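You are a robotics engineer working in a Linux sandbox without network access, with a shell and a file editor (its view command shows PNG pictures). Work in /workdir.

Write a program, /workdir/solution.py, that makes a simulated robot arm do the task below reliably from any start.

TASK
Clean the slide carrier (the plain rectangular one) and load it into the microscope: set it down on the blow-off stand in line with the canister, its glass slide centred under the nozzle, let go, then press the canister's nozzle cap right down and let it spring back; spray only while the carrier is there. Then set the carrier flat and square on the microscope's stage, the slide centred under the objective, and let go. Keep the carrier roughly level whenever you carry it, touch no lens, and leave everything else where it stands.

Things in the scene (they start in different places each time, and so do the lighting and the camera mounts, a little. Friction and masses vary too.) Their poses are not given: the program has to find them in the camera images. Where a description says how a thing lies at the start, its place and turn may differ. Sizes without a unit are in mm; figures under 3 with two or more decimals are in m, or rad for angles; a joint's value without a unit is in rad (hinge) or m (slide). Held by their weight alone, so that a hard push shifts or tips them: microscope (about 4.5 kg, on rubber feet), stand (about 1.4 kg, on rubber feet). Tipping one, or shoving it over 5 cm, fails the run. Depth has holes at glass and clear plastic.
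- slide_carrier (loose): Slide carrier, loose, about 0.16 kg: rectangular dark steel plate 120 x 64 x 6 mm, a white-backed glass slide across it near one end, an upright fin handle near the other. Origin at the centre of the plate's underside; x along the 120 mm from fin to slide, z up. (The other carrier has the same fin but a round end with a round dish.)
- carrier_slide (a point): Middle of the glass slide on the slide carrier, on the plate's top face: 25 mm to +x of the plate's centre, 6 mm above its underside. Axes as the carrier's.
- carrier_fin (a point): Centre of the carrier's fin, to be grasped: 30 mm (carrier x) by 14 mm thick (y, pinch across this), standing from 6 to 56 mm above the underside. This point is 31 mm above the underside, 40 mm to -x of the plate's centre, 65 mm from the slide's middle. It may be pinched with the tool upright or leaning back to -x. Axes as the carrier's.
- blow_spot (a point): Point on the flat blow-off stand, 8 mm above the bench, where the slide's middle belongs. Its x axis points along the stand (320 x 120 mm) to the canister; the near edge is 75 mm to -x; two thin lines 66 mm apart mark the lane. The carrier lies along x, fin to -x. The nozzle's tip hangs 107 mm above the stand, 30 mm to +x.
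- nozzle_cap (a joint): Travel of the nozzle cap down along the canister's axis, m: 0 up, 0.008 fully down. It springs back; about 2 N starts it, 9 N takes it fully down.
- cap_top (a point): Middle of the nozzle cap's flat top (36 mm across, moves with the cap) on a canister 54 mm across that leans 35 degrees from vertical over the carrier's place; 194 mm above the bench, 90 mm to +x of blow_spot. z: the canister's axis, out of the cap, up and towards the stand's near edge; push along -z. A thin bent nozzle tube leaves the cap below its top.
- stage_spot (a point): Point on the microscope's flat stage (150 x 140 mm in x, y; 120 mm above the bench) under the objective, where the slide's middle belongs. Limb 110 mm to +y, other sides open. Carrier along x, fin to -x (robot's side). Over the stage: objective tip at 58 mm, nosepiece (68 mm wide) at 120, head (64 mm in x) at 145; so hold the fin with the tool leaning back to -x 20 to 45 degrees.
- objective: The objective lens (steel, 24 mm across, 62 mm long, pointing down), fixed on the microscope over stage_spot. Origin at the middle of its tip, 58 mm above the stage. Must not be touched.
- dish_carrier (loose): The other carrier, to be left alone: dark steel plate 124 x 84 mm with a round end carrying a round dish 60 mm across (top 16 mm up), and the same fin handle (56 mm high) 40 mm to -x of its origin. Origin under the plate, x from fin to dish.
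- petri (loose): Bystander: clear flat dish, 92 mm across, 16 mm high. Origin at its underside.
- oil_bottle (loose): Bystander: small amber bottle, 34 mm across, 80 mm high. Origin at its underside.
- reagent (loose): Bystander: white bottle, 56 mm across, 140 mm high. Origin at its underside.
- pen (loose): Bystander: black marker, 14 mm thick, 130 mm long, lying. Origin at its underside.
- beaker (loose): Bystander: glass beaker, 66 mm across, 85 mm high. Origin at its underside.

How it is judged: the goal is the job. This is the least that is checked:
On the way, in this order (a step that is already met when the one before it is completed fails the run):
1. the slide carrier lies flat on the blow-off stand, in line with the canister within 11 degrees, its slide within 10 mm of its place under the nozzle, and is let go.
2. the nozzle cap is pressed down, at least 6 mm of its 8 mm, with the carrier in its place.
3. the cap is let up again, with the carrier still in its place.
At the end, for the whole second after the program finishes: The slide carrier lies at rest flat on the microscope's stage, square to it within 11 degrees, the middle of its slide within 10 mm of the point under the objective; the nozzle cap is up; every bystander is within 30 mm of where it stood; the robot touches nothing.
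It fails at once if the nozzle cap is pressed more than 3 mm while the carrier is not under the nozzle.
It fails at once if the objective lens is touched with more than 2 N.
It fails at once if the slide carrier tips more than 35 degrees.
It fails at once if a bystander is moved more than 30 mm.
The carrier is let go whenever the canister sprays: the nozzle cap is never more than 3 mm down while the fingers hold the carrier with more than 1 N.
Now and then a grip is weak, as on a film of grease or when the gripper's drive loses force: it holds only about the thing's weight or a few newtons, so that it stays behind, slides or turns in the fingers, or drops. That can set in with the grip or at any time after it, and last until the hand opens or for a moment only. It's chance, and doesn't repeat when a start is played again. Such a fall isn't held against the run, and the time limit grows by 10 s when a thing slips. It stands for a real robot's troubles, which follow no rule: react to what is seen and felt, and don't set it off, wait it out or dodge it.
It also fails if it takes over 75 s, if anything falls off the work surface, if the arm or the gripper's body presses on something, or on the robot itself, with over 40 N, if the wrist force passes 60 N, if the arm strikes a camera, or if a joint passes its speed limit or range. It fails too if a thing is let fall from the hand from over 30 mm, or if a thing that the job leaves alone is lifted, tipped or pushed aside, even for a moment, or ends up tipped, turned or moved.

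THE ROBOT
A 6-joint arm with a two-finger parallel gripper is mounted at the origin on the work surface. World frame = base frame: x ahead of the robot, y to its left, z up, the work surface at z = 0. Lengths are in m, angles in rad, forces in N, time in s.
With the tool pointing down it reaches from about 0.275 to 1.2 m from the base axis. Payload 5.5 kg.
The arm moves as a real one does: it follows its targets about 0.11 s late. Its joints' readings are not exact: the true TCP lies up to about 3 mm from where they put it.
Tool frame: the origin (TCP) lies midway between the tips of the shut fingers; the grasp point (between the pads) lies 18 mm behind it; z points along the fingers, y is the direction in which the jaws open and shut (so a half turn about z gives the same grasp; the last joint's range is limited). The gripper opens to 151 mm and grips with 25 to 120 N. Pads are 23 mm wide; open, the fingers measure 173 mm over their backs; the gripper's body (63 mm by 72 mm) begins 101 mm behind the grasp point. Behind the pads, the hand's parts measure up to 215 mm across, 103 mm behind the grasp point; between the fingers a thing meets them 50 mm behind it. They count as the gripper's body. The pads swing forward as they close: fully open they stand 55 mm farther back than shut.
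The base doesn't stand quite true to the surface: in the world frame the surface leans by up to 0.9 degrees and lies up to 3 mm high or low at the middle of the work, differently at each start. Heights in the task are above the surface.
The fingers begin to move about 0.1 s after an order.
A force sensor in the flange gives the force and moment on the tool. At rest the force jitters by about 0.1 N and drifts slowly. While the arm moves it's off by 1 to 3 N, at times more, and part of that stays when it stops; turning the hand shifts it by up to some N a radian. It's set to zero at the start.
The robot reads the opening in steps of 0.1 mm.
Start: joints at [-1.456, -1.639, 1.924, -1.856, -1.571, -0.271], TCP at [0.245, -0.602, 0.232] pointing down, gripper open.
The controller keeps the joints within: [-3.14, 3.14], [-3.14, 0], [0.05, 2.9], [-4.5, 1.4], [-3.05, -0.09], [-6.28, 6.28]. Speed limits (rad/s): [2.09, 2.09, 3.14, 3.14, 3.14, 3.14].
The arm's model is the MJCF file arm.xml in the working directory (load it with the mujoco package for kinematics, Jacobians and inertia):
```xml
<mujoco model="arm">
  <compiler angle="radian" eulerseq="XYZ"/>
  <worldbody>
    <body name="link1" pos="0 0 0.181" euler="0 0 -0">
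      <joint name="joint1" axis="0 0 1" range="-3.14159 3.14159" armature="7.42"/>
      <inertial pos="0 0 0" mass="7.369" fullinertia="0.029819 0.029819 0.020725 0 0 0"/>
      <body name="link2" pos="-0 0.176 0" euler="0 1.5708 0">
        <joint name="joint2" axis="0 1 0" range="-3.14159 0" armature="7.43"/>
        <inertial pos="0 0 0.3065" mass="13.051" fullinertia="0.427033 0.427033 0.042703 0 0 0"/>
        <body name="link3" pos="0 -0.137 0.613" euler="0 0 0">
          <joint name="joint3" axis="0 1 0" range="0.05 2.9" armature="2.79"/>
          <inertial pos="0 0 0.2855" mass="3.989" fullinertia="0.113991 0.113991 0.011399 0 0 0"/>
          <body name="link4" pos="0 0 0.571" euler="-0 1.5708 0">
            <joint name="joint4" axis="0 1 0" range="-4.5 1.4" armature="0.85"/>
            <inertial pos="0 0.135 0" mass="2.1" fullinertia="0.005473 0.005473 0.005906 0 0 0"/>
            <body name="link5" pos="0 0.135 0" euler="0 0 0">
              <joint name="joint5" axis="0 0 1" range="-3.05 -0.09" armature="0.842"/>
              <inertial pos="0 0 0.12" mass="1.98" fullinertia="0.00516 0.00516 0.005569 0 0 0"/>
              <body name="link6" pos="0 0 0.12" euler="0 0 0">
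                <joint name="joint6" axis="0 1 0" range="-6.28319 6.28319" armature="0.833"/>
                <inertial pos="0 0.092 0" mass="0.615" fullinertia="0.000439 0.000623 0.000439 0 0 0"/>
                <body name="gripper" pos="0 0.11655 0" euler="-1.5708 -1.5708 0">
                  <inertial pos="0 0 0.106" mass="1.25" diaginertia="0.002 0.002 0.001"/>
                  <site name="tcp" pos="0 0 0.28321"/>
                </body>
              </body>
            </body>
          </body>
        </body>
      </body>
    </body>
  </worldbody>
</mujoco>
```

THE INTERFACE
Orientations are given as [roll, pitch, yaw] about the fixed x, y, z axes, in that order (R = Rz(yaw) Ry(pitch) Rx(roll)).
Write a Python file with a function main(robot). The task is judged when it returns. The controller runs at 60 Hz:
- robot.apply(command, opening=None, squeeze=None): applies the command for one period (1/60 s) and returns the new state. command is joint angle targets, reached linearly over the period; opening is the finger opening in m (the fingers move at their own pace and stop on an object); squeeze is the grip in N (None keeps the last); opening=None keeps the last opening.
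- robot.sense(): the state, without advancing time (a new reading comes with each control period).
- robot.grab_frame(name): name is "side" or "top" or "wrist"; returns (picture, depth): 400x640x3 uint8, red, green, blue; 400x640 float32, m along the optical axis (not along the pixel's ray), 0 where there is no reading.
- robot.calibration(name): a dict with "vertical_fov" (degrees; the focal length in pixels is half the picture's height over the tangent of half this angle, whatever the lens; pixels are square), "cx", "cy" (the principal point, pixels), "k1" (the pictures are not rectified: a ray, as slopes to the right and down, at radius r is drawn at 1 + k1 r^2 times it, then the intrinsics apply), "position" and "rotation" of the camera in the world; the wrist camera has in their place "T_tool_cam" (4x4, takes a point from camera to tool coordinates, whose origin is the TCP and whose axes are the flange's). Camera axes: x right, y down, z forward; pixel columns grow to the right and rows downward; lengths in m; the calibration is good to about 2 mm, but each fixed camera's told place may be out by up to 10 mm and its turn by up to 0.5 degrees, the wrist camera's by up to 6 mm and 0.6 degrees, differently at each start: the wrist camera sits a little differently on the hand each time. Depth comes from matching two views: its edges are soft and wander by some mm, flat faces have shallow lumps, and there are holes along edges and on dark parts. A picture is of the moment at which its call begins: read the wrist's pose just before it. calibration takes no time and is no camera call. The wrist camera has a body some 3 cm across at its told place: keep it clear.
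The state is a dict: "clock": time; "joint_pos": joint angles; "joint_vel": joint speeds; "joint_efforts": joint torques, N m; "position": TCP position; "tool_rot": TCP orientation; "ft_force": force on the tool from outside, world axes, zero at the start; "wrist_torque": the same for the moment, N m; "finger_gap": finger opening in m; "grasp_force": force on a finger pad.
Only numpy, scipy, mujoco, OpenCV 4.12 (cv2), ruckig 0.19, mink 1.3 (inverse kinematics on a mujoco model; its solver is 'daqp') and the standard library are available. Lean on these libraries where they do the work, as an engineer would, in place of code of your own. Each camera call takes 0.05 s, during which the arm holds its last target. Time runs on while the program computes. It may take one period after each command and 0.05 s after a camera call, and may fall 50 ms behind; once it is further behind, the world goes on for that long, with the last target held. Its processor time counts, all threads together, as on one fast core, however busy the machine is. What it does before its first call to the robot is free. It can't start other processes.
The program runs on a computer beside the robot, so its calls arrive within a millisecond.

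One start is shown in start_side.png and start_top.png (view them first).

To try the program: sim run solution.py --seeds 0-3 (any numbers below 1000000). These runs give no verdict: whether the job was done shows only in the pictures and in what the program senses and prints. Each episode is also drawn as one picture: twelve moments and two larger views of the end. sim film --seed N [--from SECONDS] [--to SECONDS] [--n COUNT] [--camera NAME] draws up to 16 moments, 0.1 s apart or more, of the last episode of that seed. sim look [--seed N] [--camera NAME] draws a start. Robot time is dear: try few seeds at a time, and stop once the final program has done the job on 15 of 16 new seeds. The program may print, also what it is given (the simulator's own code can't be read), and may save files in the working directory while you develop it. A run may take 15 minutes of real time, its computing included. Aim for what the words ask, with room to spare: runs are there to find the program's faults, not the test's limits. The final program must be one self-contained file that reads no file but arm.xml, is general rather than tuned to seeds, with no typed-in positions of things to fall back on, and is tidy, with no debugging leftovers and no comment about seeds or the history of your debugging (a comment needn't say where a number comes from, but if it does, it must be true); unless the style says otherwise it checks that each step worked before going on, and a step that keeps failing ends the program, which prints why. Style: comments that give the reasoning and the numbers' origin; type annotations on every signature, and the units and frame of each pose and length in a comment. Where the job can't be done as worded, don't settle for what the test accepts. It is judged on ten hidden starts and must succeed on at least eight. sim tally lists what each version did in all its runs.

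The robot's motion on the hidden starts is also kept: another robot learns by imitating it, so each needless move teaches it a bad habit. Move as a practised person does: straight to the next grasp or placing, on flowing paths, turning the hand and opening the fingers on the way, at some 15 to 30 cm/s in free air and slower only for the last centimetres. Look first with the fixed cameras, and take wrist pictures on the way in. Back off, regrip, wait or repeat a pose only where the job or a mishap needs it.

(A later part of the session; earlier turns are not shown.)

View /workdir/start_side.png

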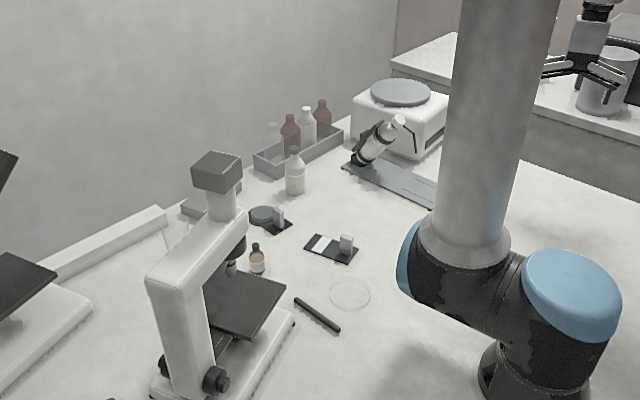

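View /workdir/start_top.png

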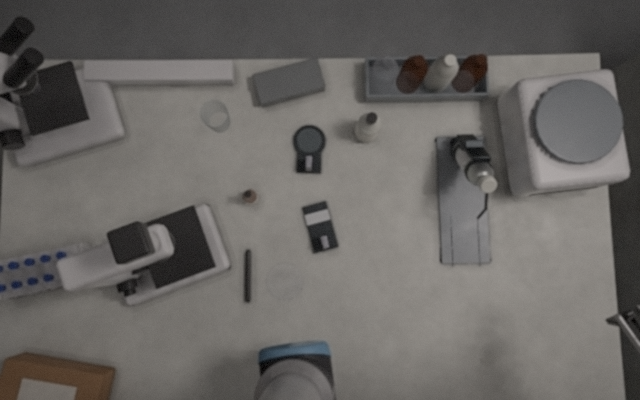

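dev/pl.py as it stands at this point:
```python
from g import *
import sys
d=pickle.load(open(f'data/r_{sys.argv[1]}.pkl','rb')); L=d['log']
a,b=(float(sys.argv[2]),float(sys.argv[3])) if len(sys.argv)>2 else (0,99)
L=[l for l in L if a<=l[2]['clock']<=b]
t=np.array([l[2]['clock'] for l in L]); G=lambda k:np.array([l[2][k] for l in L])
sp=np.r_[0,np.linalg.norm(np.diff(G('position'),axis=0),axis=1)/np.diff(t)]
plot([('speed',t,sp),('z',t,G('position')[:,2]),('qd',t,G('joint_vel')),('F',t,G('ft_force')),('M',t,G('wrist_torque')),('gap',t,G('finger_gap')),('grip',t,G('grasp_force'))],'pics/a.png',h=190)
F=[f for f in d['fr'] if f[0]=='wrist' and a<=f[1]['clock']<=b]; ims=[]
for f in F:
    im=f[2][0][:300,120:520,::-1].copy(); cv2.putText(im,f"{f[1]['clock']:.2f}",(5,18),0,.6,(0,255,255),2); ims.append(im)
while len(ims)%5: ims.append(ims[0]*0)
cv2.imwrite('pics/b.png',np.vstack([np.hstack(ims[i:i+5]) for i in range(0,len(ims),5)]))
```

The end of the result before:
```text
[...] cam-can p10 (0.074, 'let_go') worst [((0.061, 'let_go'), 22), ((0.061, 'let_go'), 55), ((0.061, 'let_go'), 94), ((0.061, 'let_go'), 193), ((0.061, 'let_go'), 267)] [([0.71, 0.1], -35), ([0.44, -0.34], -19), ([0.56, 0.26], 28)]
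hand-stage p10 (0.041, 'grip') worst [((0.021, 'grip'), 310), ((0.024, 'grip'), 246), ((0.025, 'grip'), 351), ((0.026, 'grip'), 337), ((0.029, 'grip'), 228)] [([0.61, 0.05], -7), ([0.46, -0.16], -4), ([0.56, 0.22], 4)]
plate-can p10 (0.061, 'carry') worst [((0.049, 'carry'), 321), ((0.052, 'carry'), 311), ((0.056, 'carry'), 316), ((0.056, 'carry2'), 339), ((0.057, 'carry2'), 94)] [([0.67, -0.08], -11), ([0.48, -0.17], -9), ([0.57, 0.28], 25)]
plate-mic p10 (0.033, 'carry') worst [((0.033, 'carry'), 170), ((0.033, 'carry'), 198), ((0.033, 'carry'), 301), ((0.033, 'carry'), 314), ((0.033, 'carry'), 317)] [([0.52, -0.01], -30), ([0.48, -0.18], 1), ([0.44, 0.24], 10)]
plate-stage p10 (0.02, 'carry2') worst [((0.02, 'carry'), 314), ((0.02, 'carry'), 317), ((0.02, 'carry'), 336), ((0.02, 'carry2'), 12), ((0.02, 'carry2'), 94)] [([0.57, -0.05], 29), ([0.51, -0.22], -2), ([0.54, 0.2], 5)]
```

```bash
cd /workdir; cat > dev/go.sh <<'E'
#!/bin/bash
cd /workdir; mv data/r_* data/old/ 2>/dev/null
sim run $1 --seeds $2 > dev/last.txt; grep -v -E "drawn|printed" dev/last.txt | sed 's/(forces smoothed.*limit)//'
for k in $(grep -o 'key [0-9._-]*' dev/last.txt | cut -c5-); do echo "== $k"; grep -E "${3:-raised|upd.*False|let_go|see_cap|bench_lean|put_down}" data/r_$k.txt | cut -c1-140; done
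E
chmod +x dev/go.sh; dev/go.sh dev/wrap.py 3,101,106,108,122,127
```

```text
seed 3: ran (18.16 s, 0.07 s of it while the program computed)
  peaks : {'wrist_N': 15.56, 'joint_speed': 0.46}
    The carrier is cleaned and lies under the objective.
    key 0.4260_0.0245 end 16.9
seed 101: ran (17.2 s, 0.1 s of it while the program computed)
  peaks : {'wrist_N': 13.86, 'joint_speed': 0.34}
    The carrier is cleaned and lies under the objective.
    key 0.4146_0.0183 end 15.9
seed 106: ran (17.12 s, 0.09 s of it while the program computed)
  peaks : {'wrist_N': 15.86, 'joint_speed': 0.4}
    The carrier is cleaned and lies under the objective.
    key 0.4143_0.0539 end 15.8
seed 108: ran (19.89 s, 0.14 s of it while the program computed)
  peaks : {'wrist_N': 15.29, 'joint_speed': 0.6}
    The carrier is cleaned and lies under the objective.
    key 0.4333_0.0294 end 18.5
seed 122: ran (19.95 s, 0.07 s of it while the program computed)
  peaks : {'wrist_N': 14.18, 'joint_speed': 0.38}
    The carrier slipped on its way to the microscope's stage; taking a fresh grip.
    The carrier is cleaned and lies under the objective.
    key 0.4203_0.0133 end 18.6
seed 127: ran (18.08 s, 0.13 s of it while the program computed)
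  peaks : {'wrist_N': 16.06, 'joint_speed': 0.43}
    The carrier is cleaned and lies under the objective.
    key 0.4265_0.0155 end 16.8
6 run
== 0.4260_0.0245
 0.00 bench_lean -> 0.3490658503988659 held [0.0, 0.0, 0.0, -0.0, 0.0]  
 7.33 let_go -> None held [-65.4, -0.1, 36.4, 0.1, 20.1] err [-0.1, -0.1, -0.1, -0.1, 0.4] 
 8.36 see_cap -> [-1.4  0.8  0.6] held [-65.4, -0.1, 36.4, 0.1, 20.1]  
11.16 see_cap -> [ 0.3  0.4 -0.5] held [-65.4, -0.1, 36.4, 0.1, 20.1]  
15.96 let_go -> None held [-66.0, -0.1, 36.3, 0.3, 24.2] err [0.2, 0.1, -0.3, 0.1, 0.3] 
== 0.4146_0.0183
 0.00 bench_lean -> 0.3490658503988659 held [0.0, 0.0, 0.0, -0.0, 0.0]  
 7.00 let_go -> None held [-65.3, 0.3, 36.1, -0.1, 20.1] err [-0.0, 0.0, -0.1, -0.0, 0.2] 
 8.03 see_cap -> [-1.4  0.2  0.7] held [-65.3, 0.3, 36.1, -0.1, 20.1]  
10.78 see_cap -> [ 0.1  0.6 -0.5] held [-65.3, 0.3, 36.1, -0.1, 20.1]  
15.00 let_go -> None held [-65.6, 0.3, 36.4, 0.1, 30.1] err [0.1, 0.0, 0.4, -0.0, 0.3] 
== 0.4143_0.0539
 0.00 bench_lean -> 0.3490658503988659 held [0.0, 0.0, 0.0, -0.0, 0.0]  
 6.21 let_go -> None held [-64.6, -0.3, 36.4, 0.2, 19.9] err [0.0, -0.2, 0.1, 0.1, -0.2] 
 7.22 see_cap -> [-0.2  1.   0. ] held [-64.6, -0.3, 36.4, 0.2, 19.9]  
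10.04 see_cap -> [ 0.4  1.1 -0.5] held [-64.6, -0.3, 36.4, 0.2, 19.9]  
14.93 let_go -> None held [-65.2, -0.1, 36.4, 0.2, 29.6] err [-0.0, -0.0, -0.1, 0.0, 0.0] 
== 0.4333_0.0294
 0.00 bench_lean -> 0.3490658503988659 held [0.0, 0.0, 0.0, -0.0, 0.0]  
 8.19 let_go -> None held [-64.6, -0.0, 36.4, 0.1, 20.0] err [-0.0, -0.5, -0.4, 0.1, 0.5] 
 9.22 see_cap -> [-1.5  0.9 -0.1] held [-64.6, -0.0, 36.4, 0.1, 20.0]  
12.01 see_cap -> [ 1.   0.4 -0.5] held [-64.6, -0.0, 36.4, 0.1, 20.0]  
17.62 let_go -> None held [-65.4, 0.4, 37.6, 0.3, 33.3] err [0.5, 0.2, -0.1, 0.3, 0.1] 
== 0.4203_0.0133
 0.00 bench_lean -> 0.3490658503988659 held [0.0, 0.0, 0.0, -0.0, 0.0]  
 6.72 let_go -> None held [-63.9, -0.1, 37.3, 0.2, 19.6] err [-0.1, 0.3, 0.2, 0.0, 0.1] 
 7.73 see_cap -> [-1.3  1.1  0.2] held [-63.9, -0.1, 37.3, 0.2, 19.6]  
10.63 see_cap -> [ 0.8  0.3 -0.6] held [-63.9, -0.1, 37.3, 0.2, 19.6]  
12.13 carry raised Slip()
13.07 put_down -> None held [-65.4, -0.1, 42.0, -0.0, 29.9]  
13.27 let_go -> None held [-65.4, -0.1, 42.0, -0.0, 29.9] err [-0.1, 0.7, -0.4, -0.1, 0.1] 
16.52   upd microsc False [630.8, 268.4, 121.7, 3.2, -0.5] [(0.39, 0.17), (0.36, 0.16)] True
17.75 let_go -> None held [-65.8, -1.0, 37.3, 0.6, 30.2] err [0.4, -0.1, -0.1, 0.3, 0.4] 
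== 0.4265_0.0155
 0.00 bench_lean -> 0.3490658503988659 held [0.0, 0.0, 0.0, -0.0, 0.0]  
 6.87 let_go -> None held [-64.3, 0.3, 36.5, 0.4, 20.2] err [-0.4, 0.2, 0.3, 0.1, -0.4] 
 7.88 see_cap -> [-0.9  1.4  0.2] held [-64.3, 0.3, 36.5, 0.4, 20.2]  
10.75 see_cap -> [ 0.5  0.5 -0.6] held [-64.3, 0.3, 36.5, 0.4, 20.2]  
15.88 let_go -> None held [-66.5, -0.3, 36.5, 0.6, 30.1] err [-0.4, 0.1, -0.1, 0.4, 0.0]
```

```bash
cd /workdir; python dev/pl.py 0.4203_0.0133 11.3 19; sed -n '/^1[2-9]/p' data/r_0.4203_0.0133.txt | cut -c1-120; grep -E "^1[5-7]" data/r_0.4333_0.0294.txt | cut -c1-120
```

View /workdir/pics/a.png

View /workdir/pics/b.png

```text
12.13 carry raised Slip()
12.15   upd carrier True [541.0, -286.1, 11.5, -19.6, -0.5] [(1.0, 1.0)] True
12.15 see_held -> None held [-66.2, -0.4, 36.2, 0.2, 30.7]  
12.15 nearest_rest ->  held [-66.2, -0.4, 36.2, 0.2, 30.7]  
12.25   upd carrier True [540.8, -286.1, 11.2, -19.4, 0.3] [(1.0, 1.0)] True
12.25 see_held -> None held [-65.4, -0.1, 42.0, -0.0, 29.9]  
13.07 touch_down -> None held [-65.4, -0.1, 42.0, -0.0, 29.9]  
13.07 put_down -> None held [-65.4, -0.1, 42.0, -0.0, 29.9]  
13.27   upd carrier True [540.8, -286.3, 11.1, -19.5, 0.3] [(1.0, 1.0)] True
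13.27 find_carrier -> None held [-65.4, -0.1, 42.0, -0.0, 29.9]  
13.27 let_go -> None held [-65.4, -0.1, 42.0, -0.0, 29.9] err [-0.1, 0.7, -0.4, -0.1, 0.1] 
13.27 go_back -> None held [-65.4, -0.1, 42.0, -0.0, 29.9]  
13.62 grip -> None held [-65.5, -0.2, 37.1, 0.1, 30.0]  
14.10   upd carrier True [541.3, -284.9, 23.1, -19.6, 0.2] [(1.0, 1.0)] True
14.10 see_held -> None held [-65.6, -0.2, 37.7, 0.1, 29.8]  
15.33   upd carrier True [580.8, -24.5, 110.6, -8.8, -0.4] [(1.0, 1.0)] True
15.33 see_held -> None held [-65.8, -0.5, 37.2, 0.3, 30.2]  
16.05   upd microsc True [630.8, 268.4, 121.7, 3.2, -0.5] [(0.59, 0.54)] True
16.05   upd carrier True [607.6, 151.4, 139.5, -1.4, -0.2] [(1.0, 1.0)] True
16.05 see_held -> None held [-66.0, -0.8, 37.0, 0.6, 30.4]  
16.52   upd microsc False [630.8, 268.4, 121.7, 3.2, -0.5] [(0.39, 0.17), (0.36, 0.16)] True
16.52   upd carrier True [623.1, 237.1, 143.9, 2.8, 0.1] [(1.0, 1.0)] True
16.52 see_held -> None held [-65.8, -1.0, 37.3, 0.6, 30.2]  
16.52 carry -> None held [-65.8, -1.0, 37.3, 0.6, 30.2]  
17.53 touch_down -> None held [-65.8, -1.0, 37.3, 0.6, 30.2]  
17.53 set_down -> None held [-65.8, -1.0, 37.3, 0.6, 30.2]  
17.75   upd carrier True [631.2, 268.3, 121.6, 3.5, -0.1] [(1.0, 0.81)] True
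17.75 find_carrier -> None held [-65.8, -1.0, 37.3, 0.6, 30.2]  
17.75 let_go -> None held [-65.8, -1.0, 37.3, 0.6, 30.2] err [0.4, -0.1, -0.1, 0.3, 0.4] 
17.75 lies_on -> True held [-65.8, -1.0, 37.3, 0.6, 30.2]  
17.75 deliver -> None held [-65.8, -1.0, 37.3, 0.6, 30.2]  
18.65 run -> None held [-65.8, -1.0, 37.3, 0.6, 30.2]  
15.22   upd carrier True [499.3, -52.0, 103.2, 3.9, -0.9] [(1.0, 1.0)] True
15.22 see_held -> None held [-65.3, 0.4, 37.2, 0.1, 33.4]  
15.97   upd microsc True [554.7, 262.1, 126.2, 7.1, -0.1] [(0.89, 0.79)] True
15.97   upd carrier True [519.0, 121.4, 141.8, 6.4, -0.3] [(1.0, 1.0)] True
15.97 see_held -> None held [-65.5, 0.3, 37.5, 0.2, 33.5]  
16.51   upd microsc True [553.3, 263.0, 126.4, 7.1, 0.0] [(0.83, 0.42)] True
16.51   upd carrier True [548.1, 235.3, 148.0, 7.8, 0.1] [(1.0, 0.85)] True
16.51 see_held -> None held [-65.4, 0.4, 37.6, 0.3, 33.3]  
16.51 carry -> None held [-65.4, 0.4, 37.6, 0.3, 33.3]  
17.41 touch_down -> None held [-65.4, 0.4, 37.6, 0.3, 33.3]  
17.41 set_down -> None held [-65.4, 0.4, 37.6, 0.3, 33.3]  
17.62   upd carrier True [553.8, 263.3, 126.3, 7.3, 0.1] [(1.0, 0.65)] True
17.62 find_carrier -> None held [-65.4, 0.4, 37.6, 0.3, 33.3]  
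17.62 let_go -> None held [-65.4, 0.4, 37.6, 0.3, 33.3] err [0.5, 0.2, -0.1, 0.3, 0.1] 
17.62 lies_on -> True held [-65.4, 0.4, 37.6, 0.3, 33.3]  
17.62 deliver -> None held [-65.4, 0.4, 37.6, 0.3, 33.3]
```

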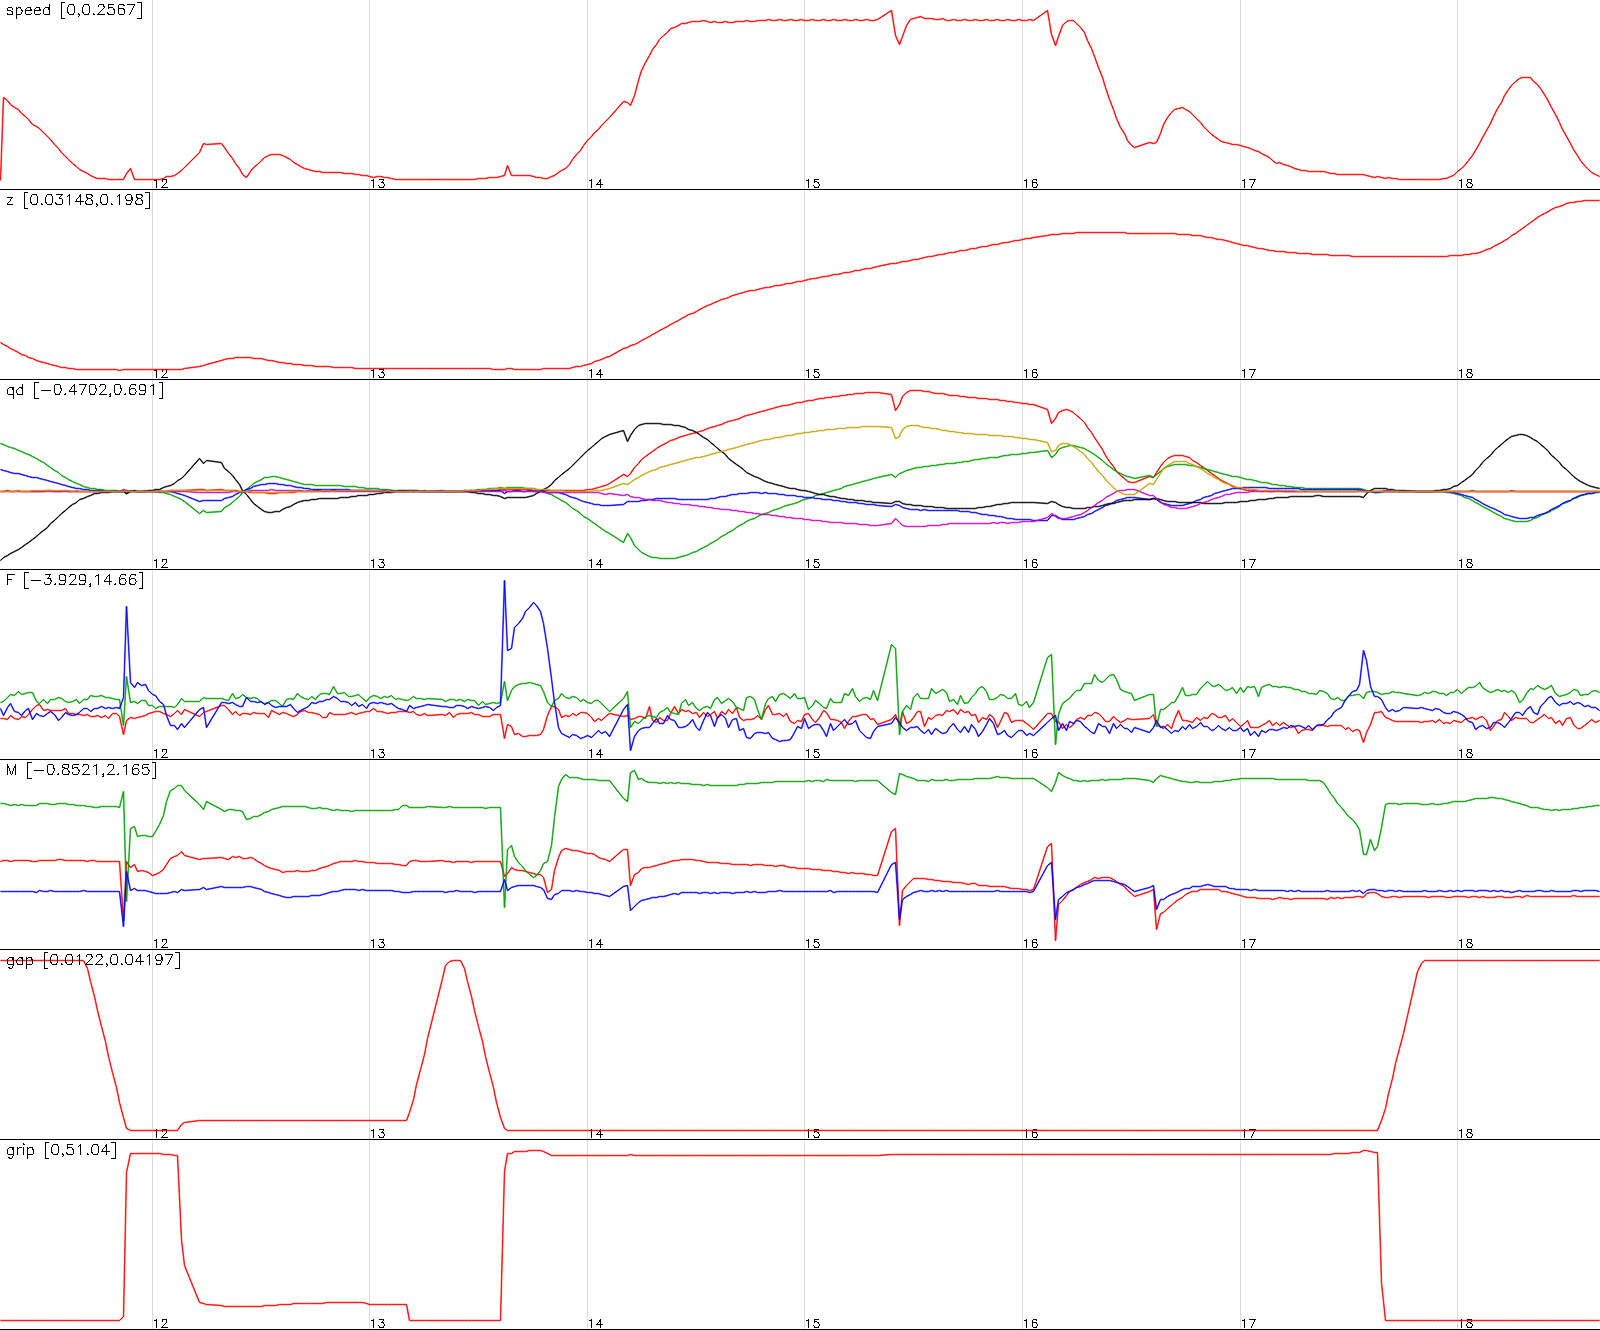

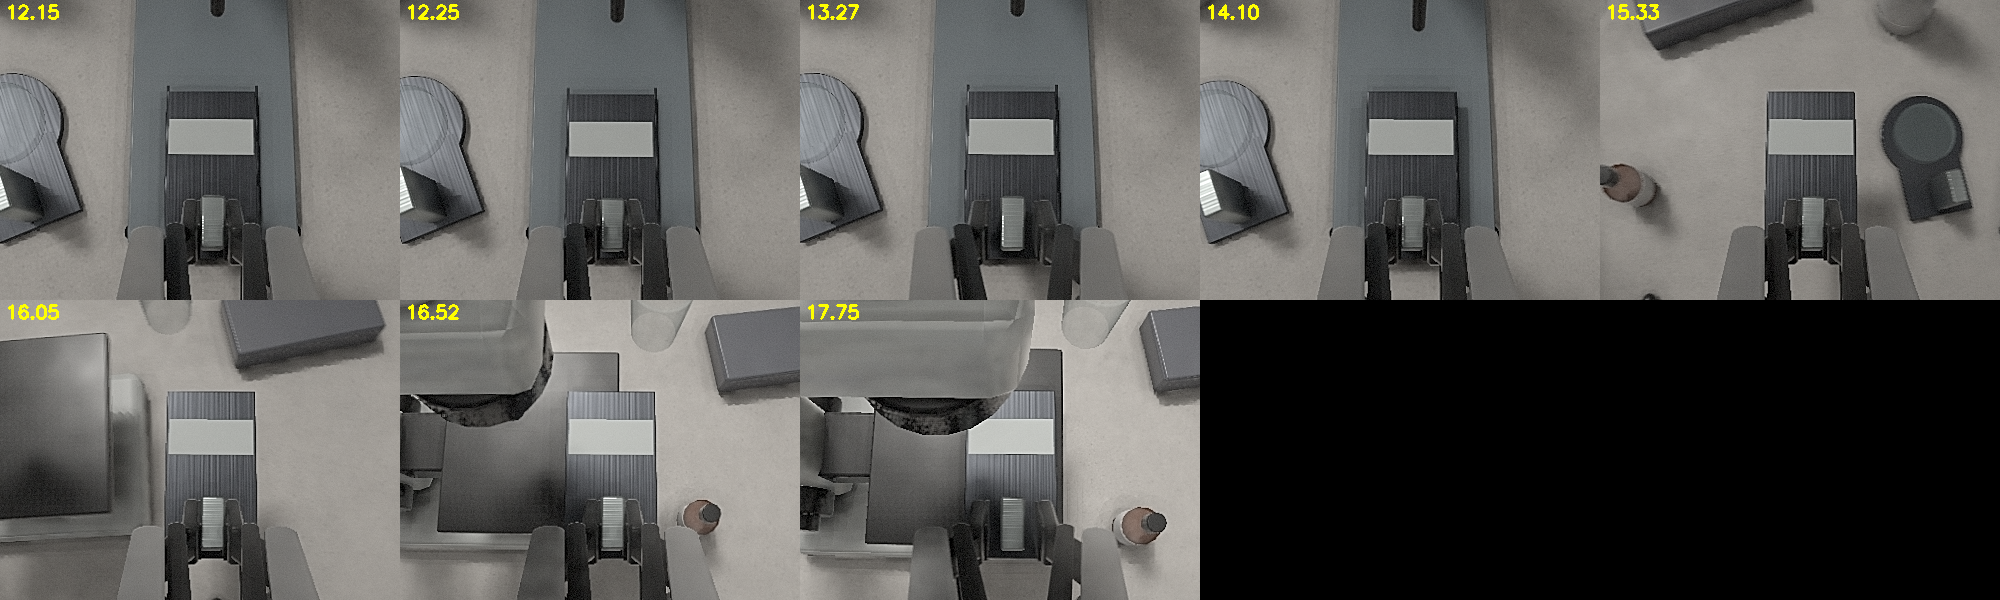

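```bash
cd /workdir; cat > dev/t3.py <<'E'
import sys; sys.path[:0]=['/workdir']
import pickle,glob,numpy as np,cv2, solution as S
np.set_printoptions(suppress=True,linewidth=220)
def rel(a,b): e=np.linalg.inv(a)@b; return np.r_[e[:3,3]*1e3,np.degrees(S.yaw_of(e))].round(1)
ims=[]
for fn in sorted(glob.glob('data/r_*.pkl')+glob.glob('data/old/r_*.pkl')):
    d=pickle.load(open(fn,'rb')); J=d['J']; c=d['cal']['top']; L=S.Lens(d['cal']['wrist'])
    U=S.Survey(S.View(d['fr'][0][2],S.Lens(c),S.rpy_frame(c['position'],c['rotation']))); T=U.find_stage(); C=U.find_carrier()
    V=[S.View(f,L,S.rpy_frame(s['position'],s['tool_rot'])@S.HAND_IN_TCP@J['mount']) for n,s,f in d['fr'][2:]]
    car=S.Thing(C,S.ROUGH,S.CARRIER_CUES); car.update(V[1]); T=S.frame(car.pose[:3,3]-C[:3,3])@T
    print(fn[-17:],'top+shift vs used',rel(J['stage'],T))
    for v in V:
        h=S.to_local(T,v.camera[:3,3])
        if abs(h[1])<.2 and h[2]>.22:
            o=[]
            for cue in (S.STAGE,S.replace(S.STAGE,by_depth=True)):
                dr=v.relief(T) if cue.by_depth else v
                st=dr.search(cue,S.turned(T,[0,-.048,.048]),.036); f=dr.fit(cue,v.settle(cue,st),T,S.ROUGH); o.append(f'{rel(J["stage"],f.pose)} {f.agreement:.2f} {f.coverage:.2f} {f.solid} {f.sigma[:2].max()*1e3:.1f}')
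            print('   y',round(h[1],2),' | '.join(o))
    ims.append(d['fr'][-1][2][0][:300,120:520,::-1])
while len(ims)%5: ims.append(ims[0]*0)
cv2.imwrite('pics/b.png',np.vstack([np.hstack(ims[i:i+5]) for i in range(0,len(ims),5)]))
E
OPENBLAS_NUM_THREADS=1 python dev/t3.py
```

View /workdir/pics/b.png

```text
0.4047_0.0445.pkl top+shift vs used [-2.8 -1.4 -0.9  1.5]
   y -0.14 [ 0.9 -1.4 -1.3  0. ] 0.83 0.75 True 0.3 | [ 0.2 -0.7 -0.9  0.1] 0.94 0.84 True 0.3
   y -0.05 [ -0.6 -18.9  -0.2  -0.4] 0.36 0.16 True 0.7 | [-1.  -1.1 -0.4 -0.2] 0.84 0.37 True 0.4
   y -0.02 [-2.1  0.   0.2  0.2] 0.73 0.34 True 1.5 | [-0.7  0.2  0.7 -0.5] 0.93 0.44 True 0.6
   y 0.01 [-5.3  0.1 -0.5  0.1] 0.81 0.30 True 1.0 | [-10.8   0.2  -0.2   0.6] 0.92 0.38 True 0.5
0.4293_0.0159.pkl top+shift vs used [ 0.6 -1.3 -1.1  1.1]
   y -0.14 [ 0.8  0.6 -1.   0.2] 0.95 0.78 True 0.3 | [ 0.7 -1.3 -0.6  0.2] 0.92 0.75 True 0.3
   y -0.05 [ -0.5 -24.7  -0.4  -0.5] 0.54 0.19 False 0.6 | [ -0.3 -25.2  -0.3  -1.1] 0.47 0.17 True 0.8
   y -0.01 [-11.   -0.5   0.1   0.7] 0.78 0.34 True 0.6 | [ 1.4 -1.   0.2  0.8] 0.88 0.37 True 0.8
   y 0.01 [ 0.5 -0.2  0.3  0.9] 0.71 0.23 True 12.0 | [-10.2  -0.9  -0.    0.4] 0.91 0.34 True 0.6
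0.4302_0.0233.pkl top+shift vs used [ 1.8 -3.5 -1.8  0.6]
   y -0.2 [ 0.5 -4.4 -0.3  0.1] 0.76 0.28 True 0.5 | [-0.  -4.4 -0.   0.4] 0.98 0.36 True 0.5
   y -0.11 [ 1.  -1.2 -0.1 -0.1] 0.81 0.65 True 0.2 | [-0.7 -2.8 -0.1  0.2] 0.80 0.66 True 0.3
   y -0.02 [ 0.3 -2.1 -0.3  0.1] 0.26 0.09 True 1.8 | [ 0.4 -1.9 -0.1  0.8] 0.80 0.30 True 0.6
   y -0.01 [ 0.6 -0.8  0.3  0.6] 0.68 0.34 True 2.5 | [ 1.  -1.2  0.3  1.1] 0.64 0.31 True 1.0
   y 0.01 [ 1.8  0.3 -0.4  0.5] 0.63 0.23 True 12.0 | [-8.7 -0.7 -0.6  0.6] 0.72 0.29 True 0.8
0.4311_0.0277.pkl top+shift vs used [ 1.2 -3.6 -0.8  0.4]
   y -0.18 [ 1.5 -3.2  0.4  0.4] 1.00 0.72 True 0.3 | [ 0.3 -3.1  0.8  0.3] 0.94 0.68 True 0.3
   y -0.08 [ 0.6 -3.7  0.6 -0.4] 0.77 0.44 True 0.5 | [-0.8 -2.1  0.4  0.5] 0.83 0.47 True 0.4
   y -0.02 [ 0.6 -0.4  0.2  0.6] 0.77 0.40 True 0.6 | [-0.7 -0.8  0.1  0.1] 0.90 0.47 True 0.6
   y -0.01 [ 1.  -0.6  0.4  1. ] 0.81 0.38 True 0.7 | [-1.3 -0.6  0.3  0.4] 0.85 0.39 True 0.9
   y 0.01 [ 1.1 -0.2 -0.   1.4] 0.60 0.21 True 12.0 | [-8.8 -0.7 -0.1  1.1] 0.89 0.34 True 0.7
0.4338_0.0163.pkl top+shift vs used [-2.  -0.7  2.8  1. ]
   y -0.15 [-0.  -1.5  0.4  0.2] 0.94 0.42 True 0.3 | [ 0.5 -1.7  0.3  0.3] 0.90 0.41 True 0.4
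   y -0.06 [ 4.2 35.2 -1.7 -2.1] 0.28 0.22 True 0.8 | [-0.  -1.5 -0.   0.8] 0.83 0.53 True 0.3
   y -0.02 [-1.5 -0.1  0.3  0.4] 0.75 0.39 True 1.1 | [-2.8 -0.2  0.5  0. ] 0.73 0.38 True 1.3
   y 0.0 [-2.   0.1  0.3  0.6] 0.71 0.25 True 12.0 | [-2.  -0.1  0.3  0.8] 0.74 0.27 True 12.0
0.4406_0.0401.pkl top+shift vs used [ 2.7 -0.4 -0.8  0.6]
   y -0.15 [ 1.2 -1.5  1.4 -0.1] 0.99 0.89 True 0.2 | [ 0.9 -1.   1.7  0.5] 0.89 0.79 True 0.3
   y -0.06 [ 0.3 -0.3  0.4 -0.1] 0.75 0.33 True 0.4 | [ 0.5 -0.2  0.6 -0.5] 0.87 0.39 True 0.4
   y -0.02 [0.1 0.2 0.6 0.1] 0.82 0.36 True 0.5 | [1.1 0.9 0.6 0.5] 0.82 0.36 True 0.7
   y 0.01 [-9.8 -0.2  0.1  0.1] 0.76 0.27 True 0.6 | [-10.7  -0.3   0.1   0. ] 0.93 0.34 True 0.7
0.4690_0.0352.pkl top+shift vs used [-4.5 -2.  -4.7  0.8]
   y -0.14 [-0.6 -1.8 -0.6  0.7] 0.69 0.61 True 0.3 | [-0.8 -2.8 -0.5  0.1] 0.87 0.78 True 0.3
   y -0.05 [ -4.5 -21.3  -0.1   1.2] 0.31 0.13 True 0.8 | [-1.4 -2.2 -0.6 -0.9] 0.63 0.29 True 0.5
   y -0.02 [-5.2 -1.  -0.1  0.7] 0.51 0.26 True 1.5 | [-1.1 -0.7 -0.1  0.5] 0.76 0.38 True 0.7
   y 0.01 [-4.6 -1.2 -0.8 -0.7] 0.53 0.20 True 12.0 | [-9.9 -0.3 -1.1  0.9] 0.71 0.29 True 0.6
0.4143_0.0539.pkl top+shift vs used [ 0.6 -2.4  1.   0.7]
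   y -0.12 [ 1.3 -1.   0.6  0.4] 0.87 0.59 True 0.3 | [ 1.1 -1.6  0.7 -0.4] 0.90 0.62 True 0.3
   y -0.02 [-0.2 -0.1  0.1 -0.1] 0.83 0.42 True 0.5 | [-0.4 -0.3  0.  -0.2] 0.93 0.47 True 0.5
   y 0.01 [ 0.5  0.2 -0.1  0.2] 0.72 0.25 True 12.0 | [-10.2  -0.2  -0.3  -0.2] 0.87 0.34 True 0.6
0.4146_0.0183.pkl top+shift vs used [ 0.3 -0.2 -3.   0.9]
   y -0.14 [ 1.4 -0.8 -0.1  0.1] 0.99 0.89 True 0.2 | [ 0.8 -0.7  0.1 -0. ] 0.90 0.81 True 0.3
   y -0.03 [ 0.2 -0.1 -0.1  0.2] 0.79 0.40 True 0.5 | [-0.6 -0.   0.4 -0.5] 0.97 0.48 True 0.5
   y 0.0 [0.2 0.3 0.4 0.3] 0.76 0.27 True 12.0 | [-10.3  -0.2   0.4   0.6] 0.89 0.36 True 0.5
0.4203_0.0133.pkl top+shift vs used [ 0.6 31.2  0.7  0.2]
   y -0.14 [ 0.  0.  0. -0.] 0.59 0.54 True 0.4 | [-0.7 30.4  0.3 -0.3] 0.91 0.80 True 0.3
   y -0.06 [-1.1 31.7 -0.3 -0.4] 0.85 0.38 True 0.4 | [-0.8 30.5 -0.2 -0. ] 0.69 0.31 True 0.5
   y -0.03 [-1.8 32.8  1.8 -0.6] 0.73 0.35 True 0.5 | [-6.3 31.5  1.8  1.5] 0.62 0.30 True 0.8
0.4260_0.0245.pkl top+shift vs used [-0.7  0.1 -3.8  0.9]
   y -0.12 [ 1.5 -1.7 -0.1 -0.2] 0.84 0.53 True 0.4 | [ 0.5 -2.   0.1  0.5] 0.93 0.60 True 0.3
   y -0.02 [-20.    0.1   0.1   0. ] 0.67 0.32 True 1.2 | [ 0.1 -0.4 -0.1  0.2] 0.90 0.47 True 0.5
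   y 0.0 [-0.8  0.3 -0.7  1. ] 0.81 0.22 True 12.0 | [-0.8 -0.5 -0.7 -0.1] 0.70 0.18 True 12.0
0.4265_0.0155.pkl top+shift vs used [ 1.8 -0.7 -0.5  0.5]
   y -0.13 [1.3 0.3 1.  0.1] 0.74 0.53 True 0.3 | [-0.5 -3.3  0.8 -0.3] 0.95 0.68 True 0.3
   y -0.03 [-0.2  0.   0.  -0.1] 0.66 0.34 True 0.5 | [-1.8 -2.  -0.1  0.4] 0.86 0.43 True 0.6
   y 0.0 [ 1.8 -1.7 -0.2  0.4] 0.76 0.27 True 12.0 | [-10.   -2.4  -0.5  -0. ] 0.91 0.36 True 0.6
0.4333_0.0294.pkl top+shift vs used [ 0.3 -0.9  1.   0.9]
   y -0.18 [ 2.4  2.9 -1.   0.1] 0.95 0.53 True 0.3 | [ 1.5 -0.2 -0.6  0.2] 0.89 0.47 True 0.3
   y -0.13 [ 1.3 -1.1 -0.2  0.1] 0.89 0.79 True 0.3 | [-0.4 -1.9  0.1  0.1] 0.95 0.84 True 0.3
   y -0.02 [-26.3  -0.3  -0.3   0.5] 0.55 0.32 True 1.2 | [-1.6 -0.1  0.2  0.9] 0.86 0.44 True 0.6
   y 0.01 [0.3 0.4 0.2 0.1] 0.80 0.30 True 12.0 | [-9.2  0.2 -0.   0.7] 0.86 0.37 True 0.6
```

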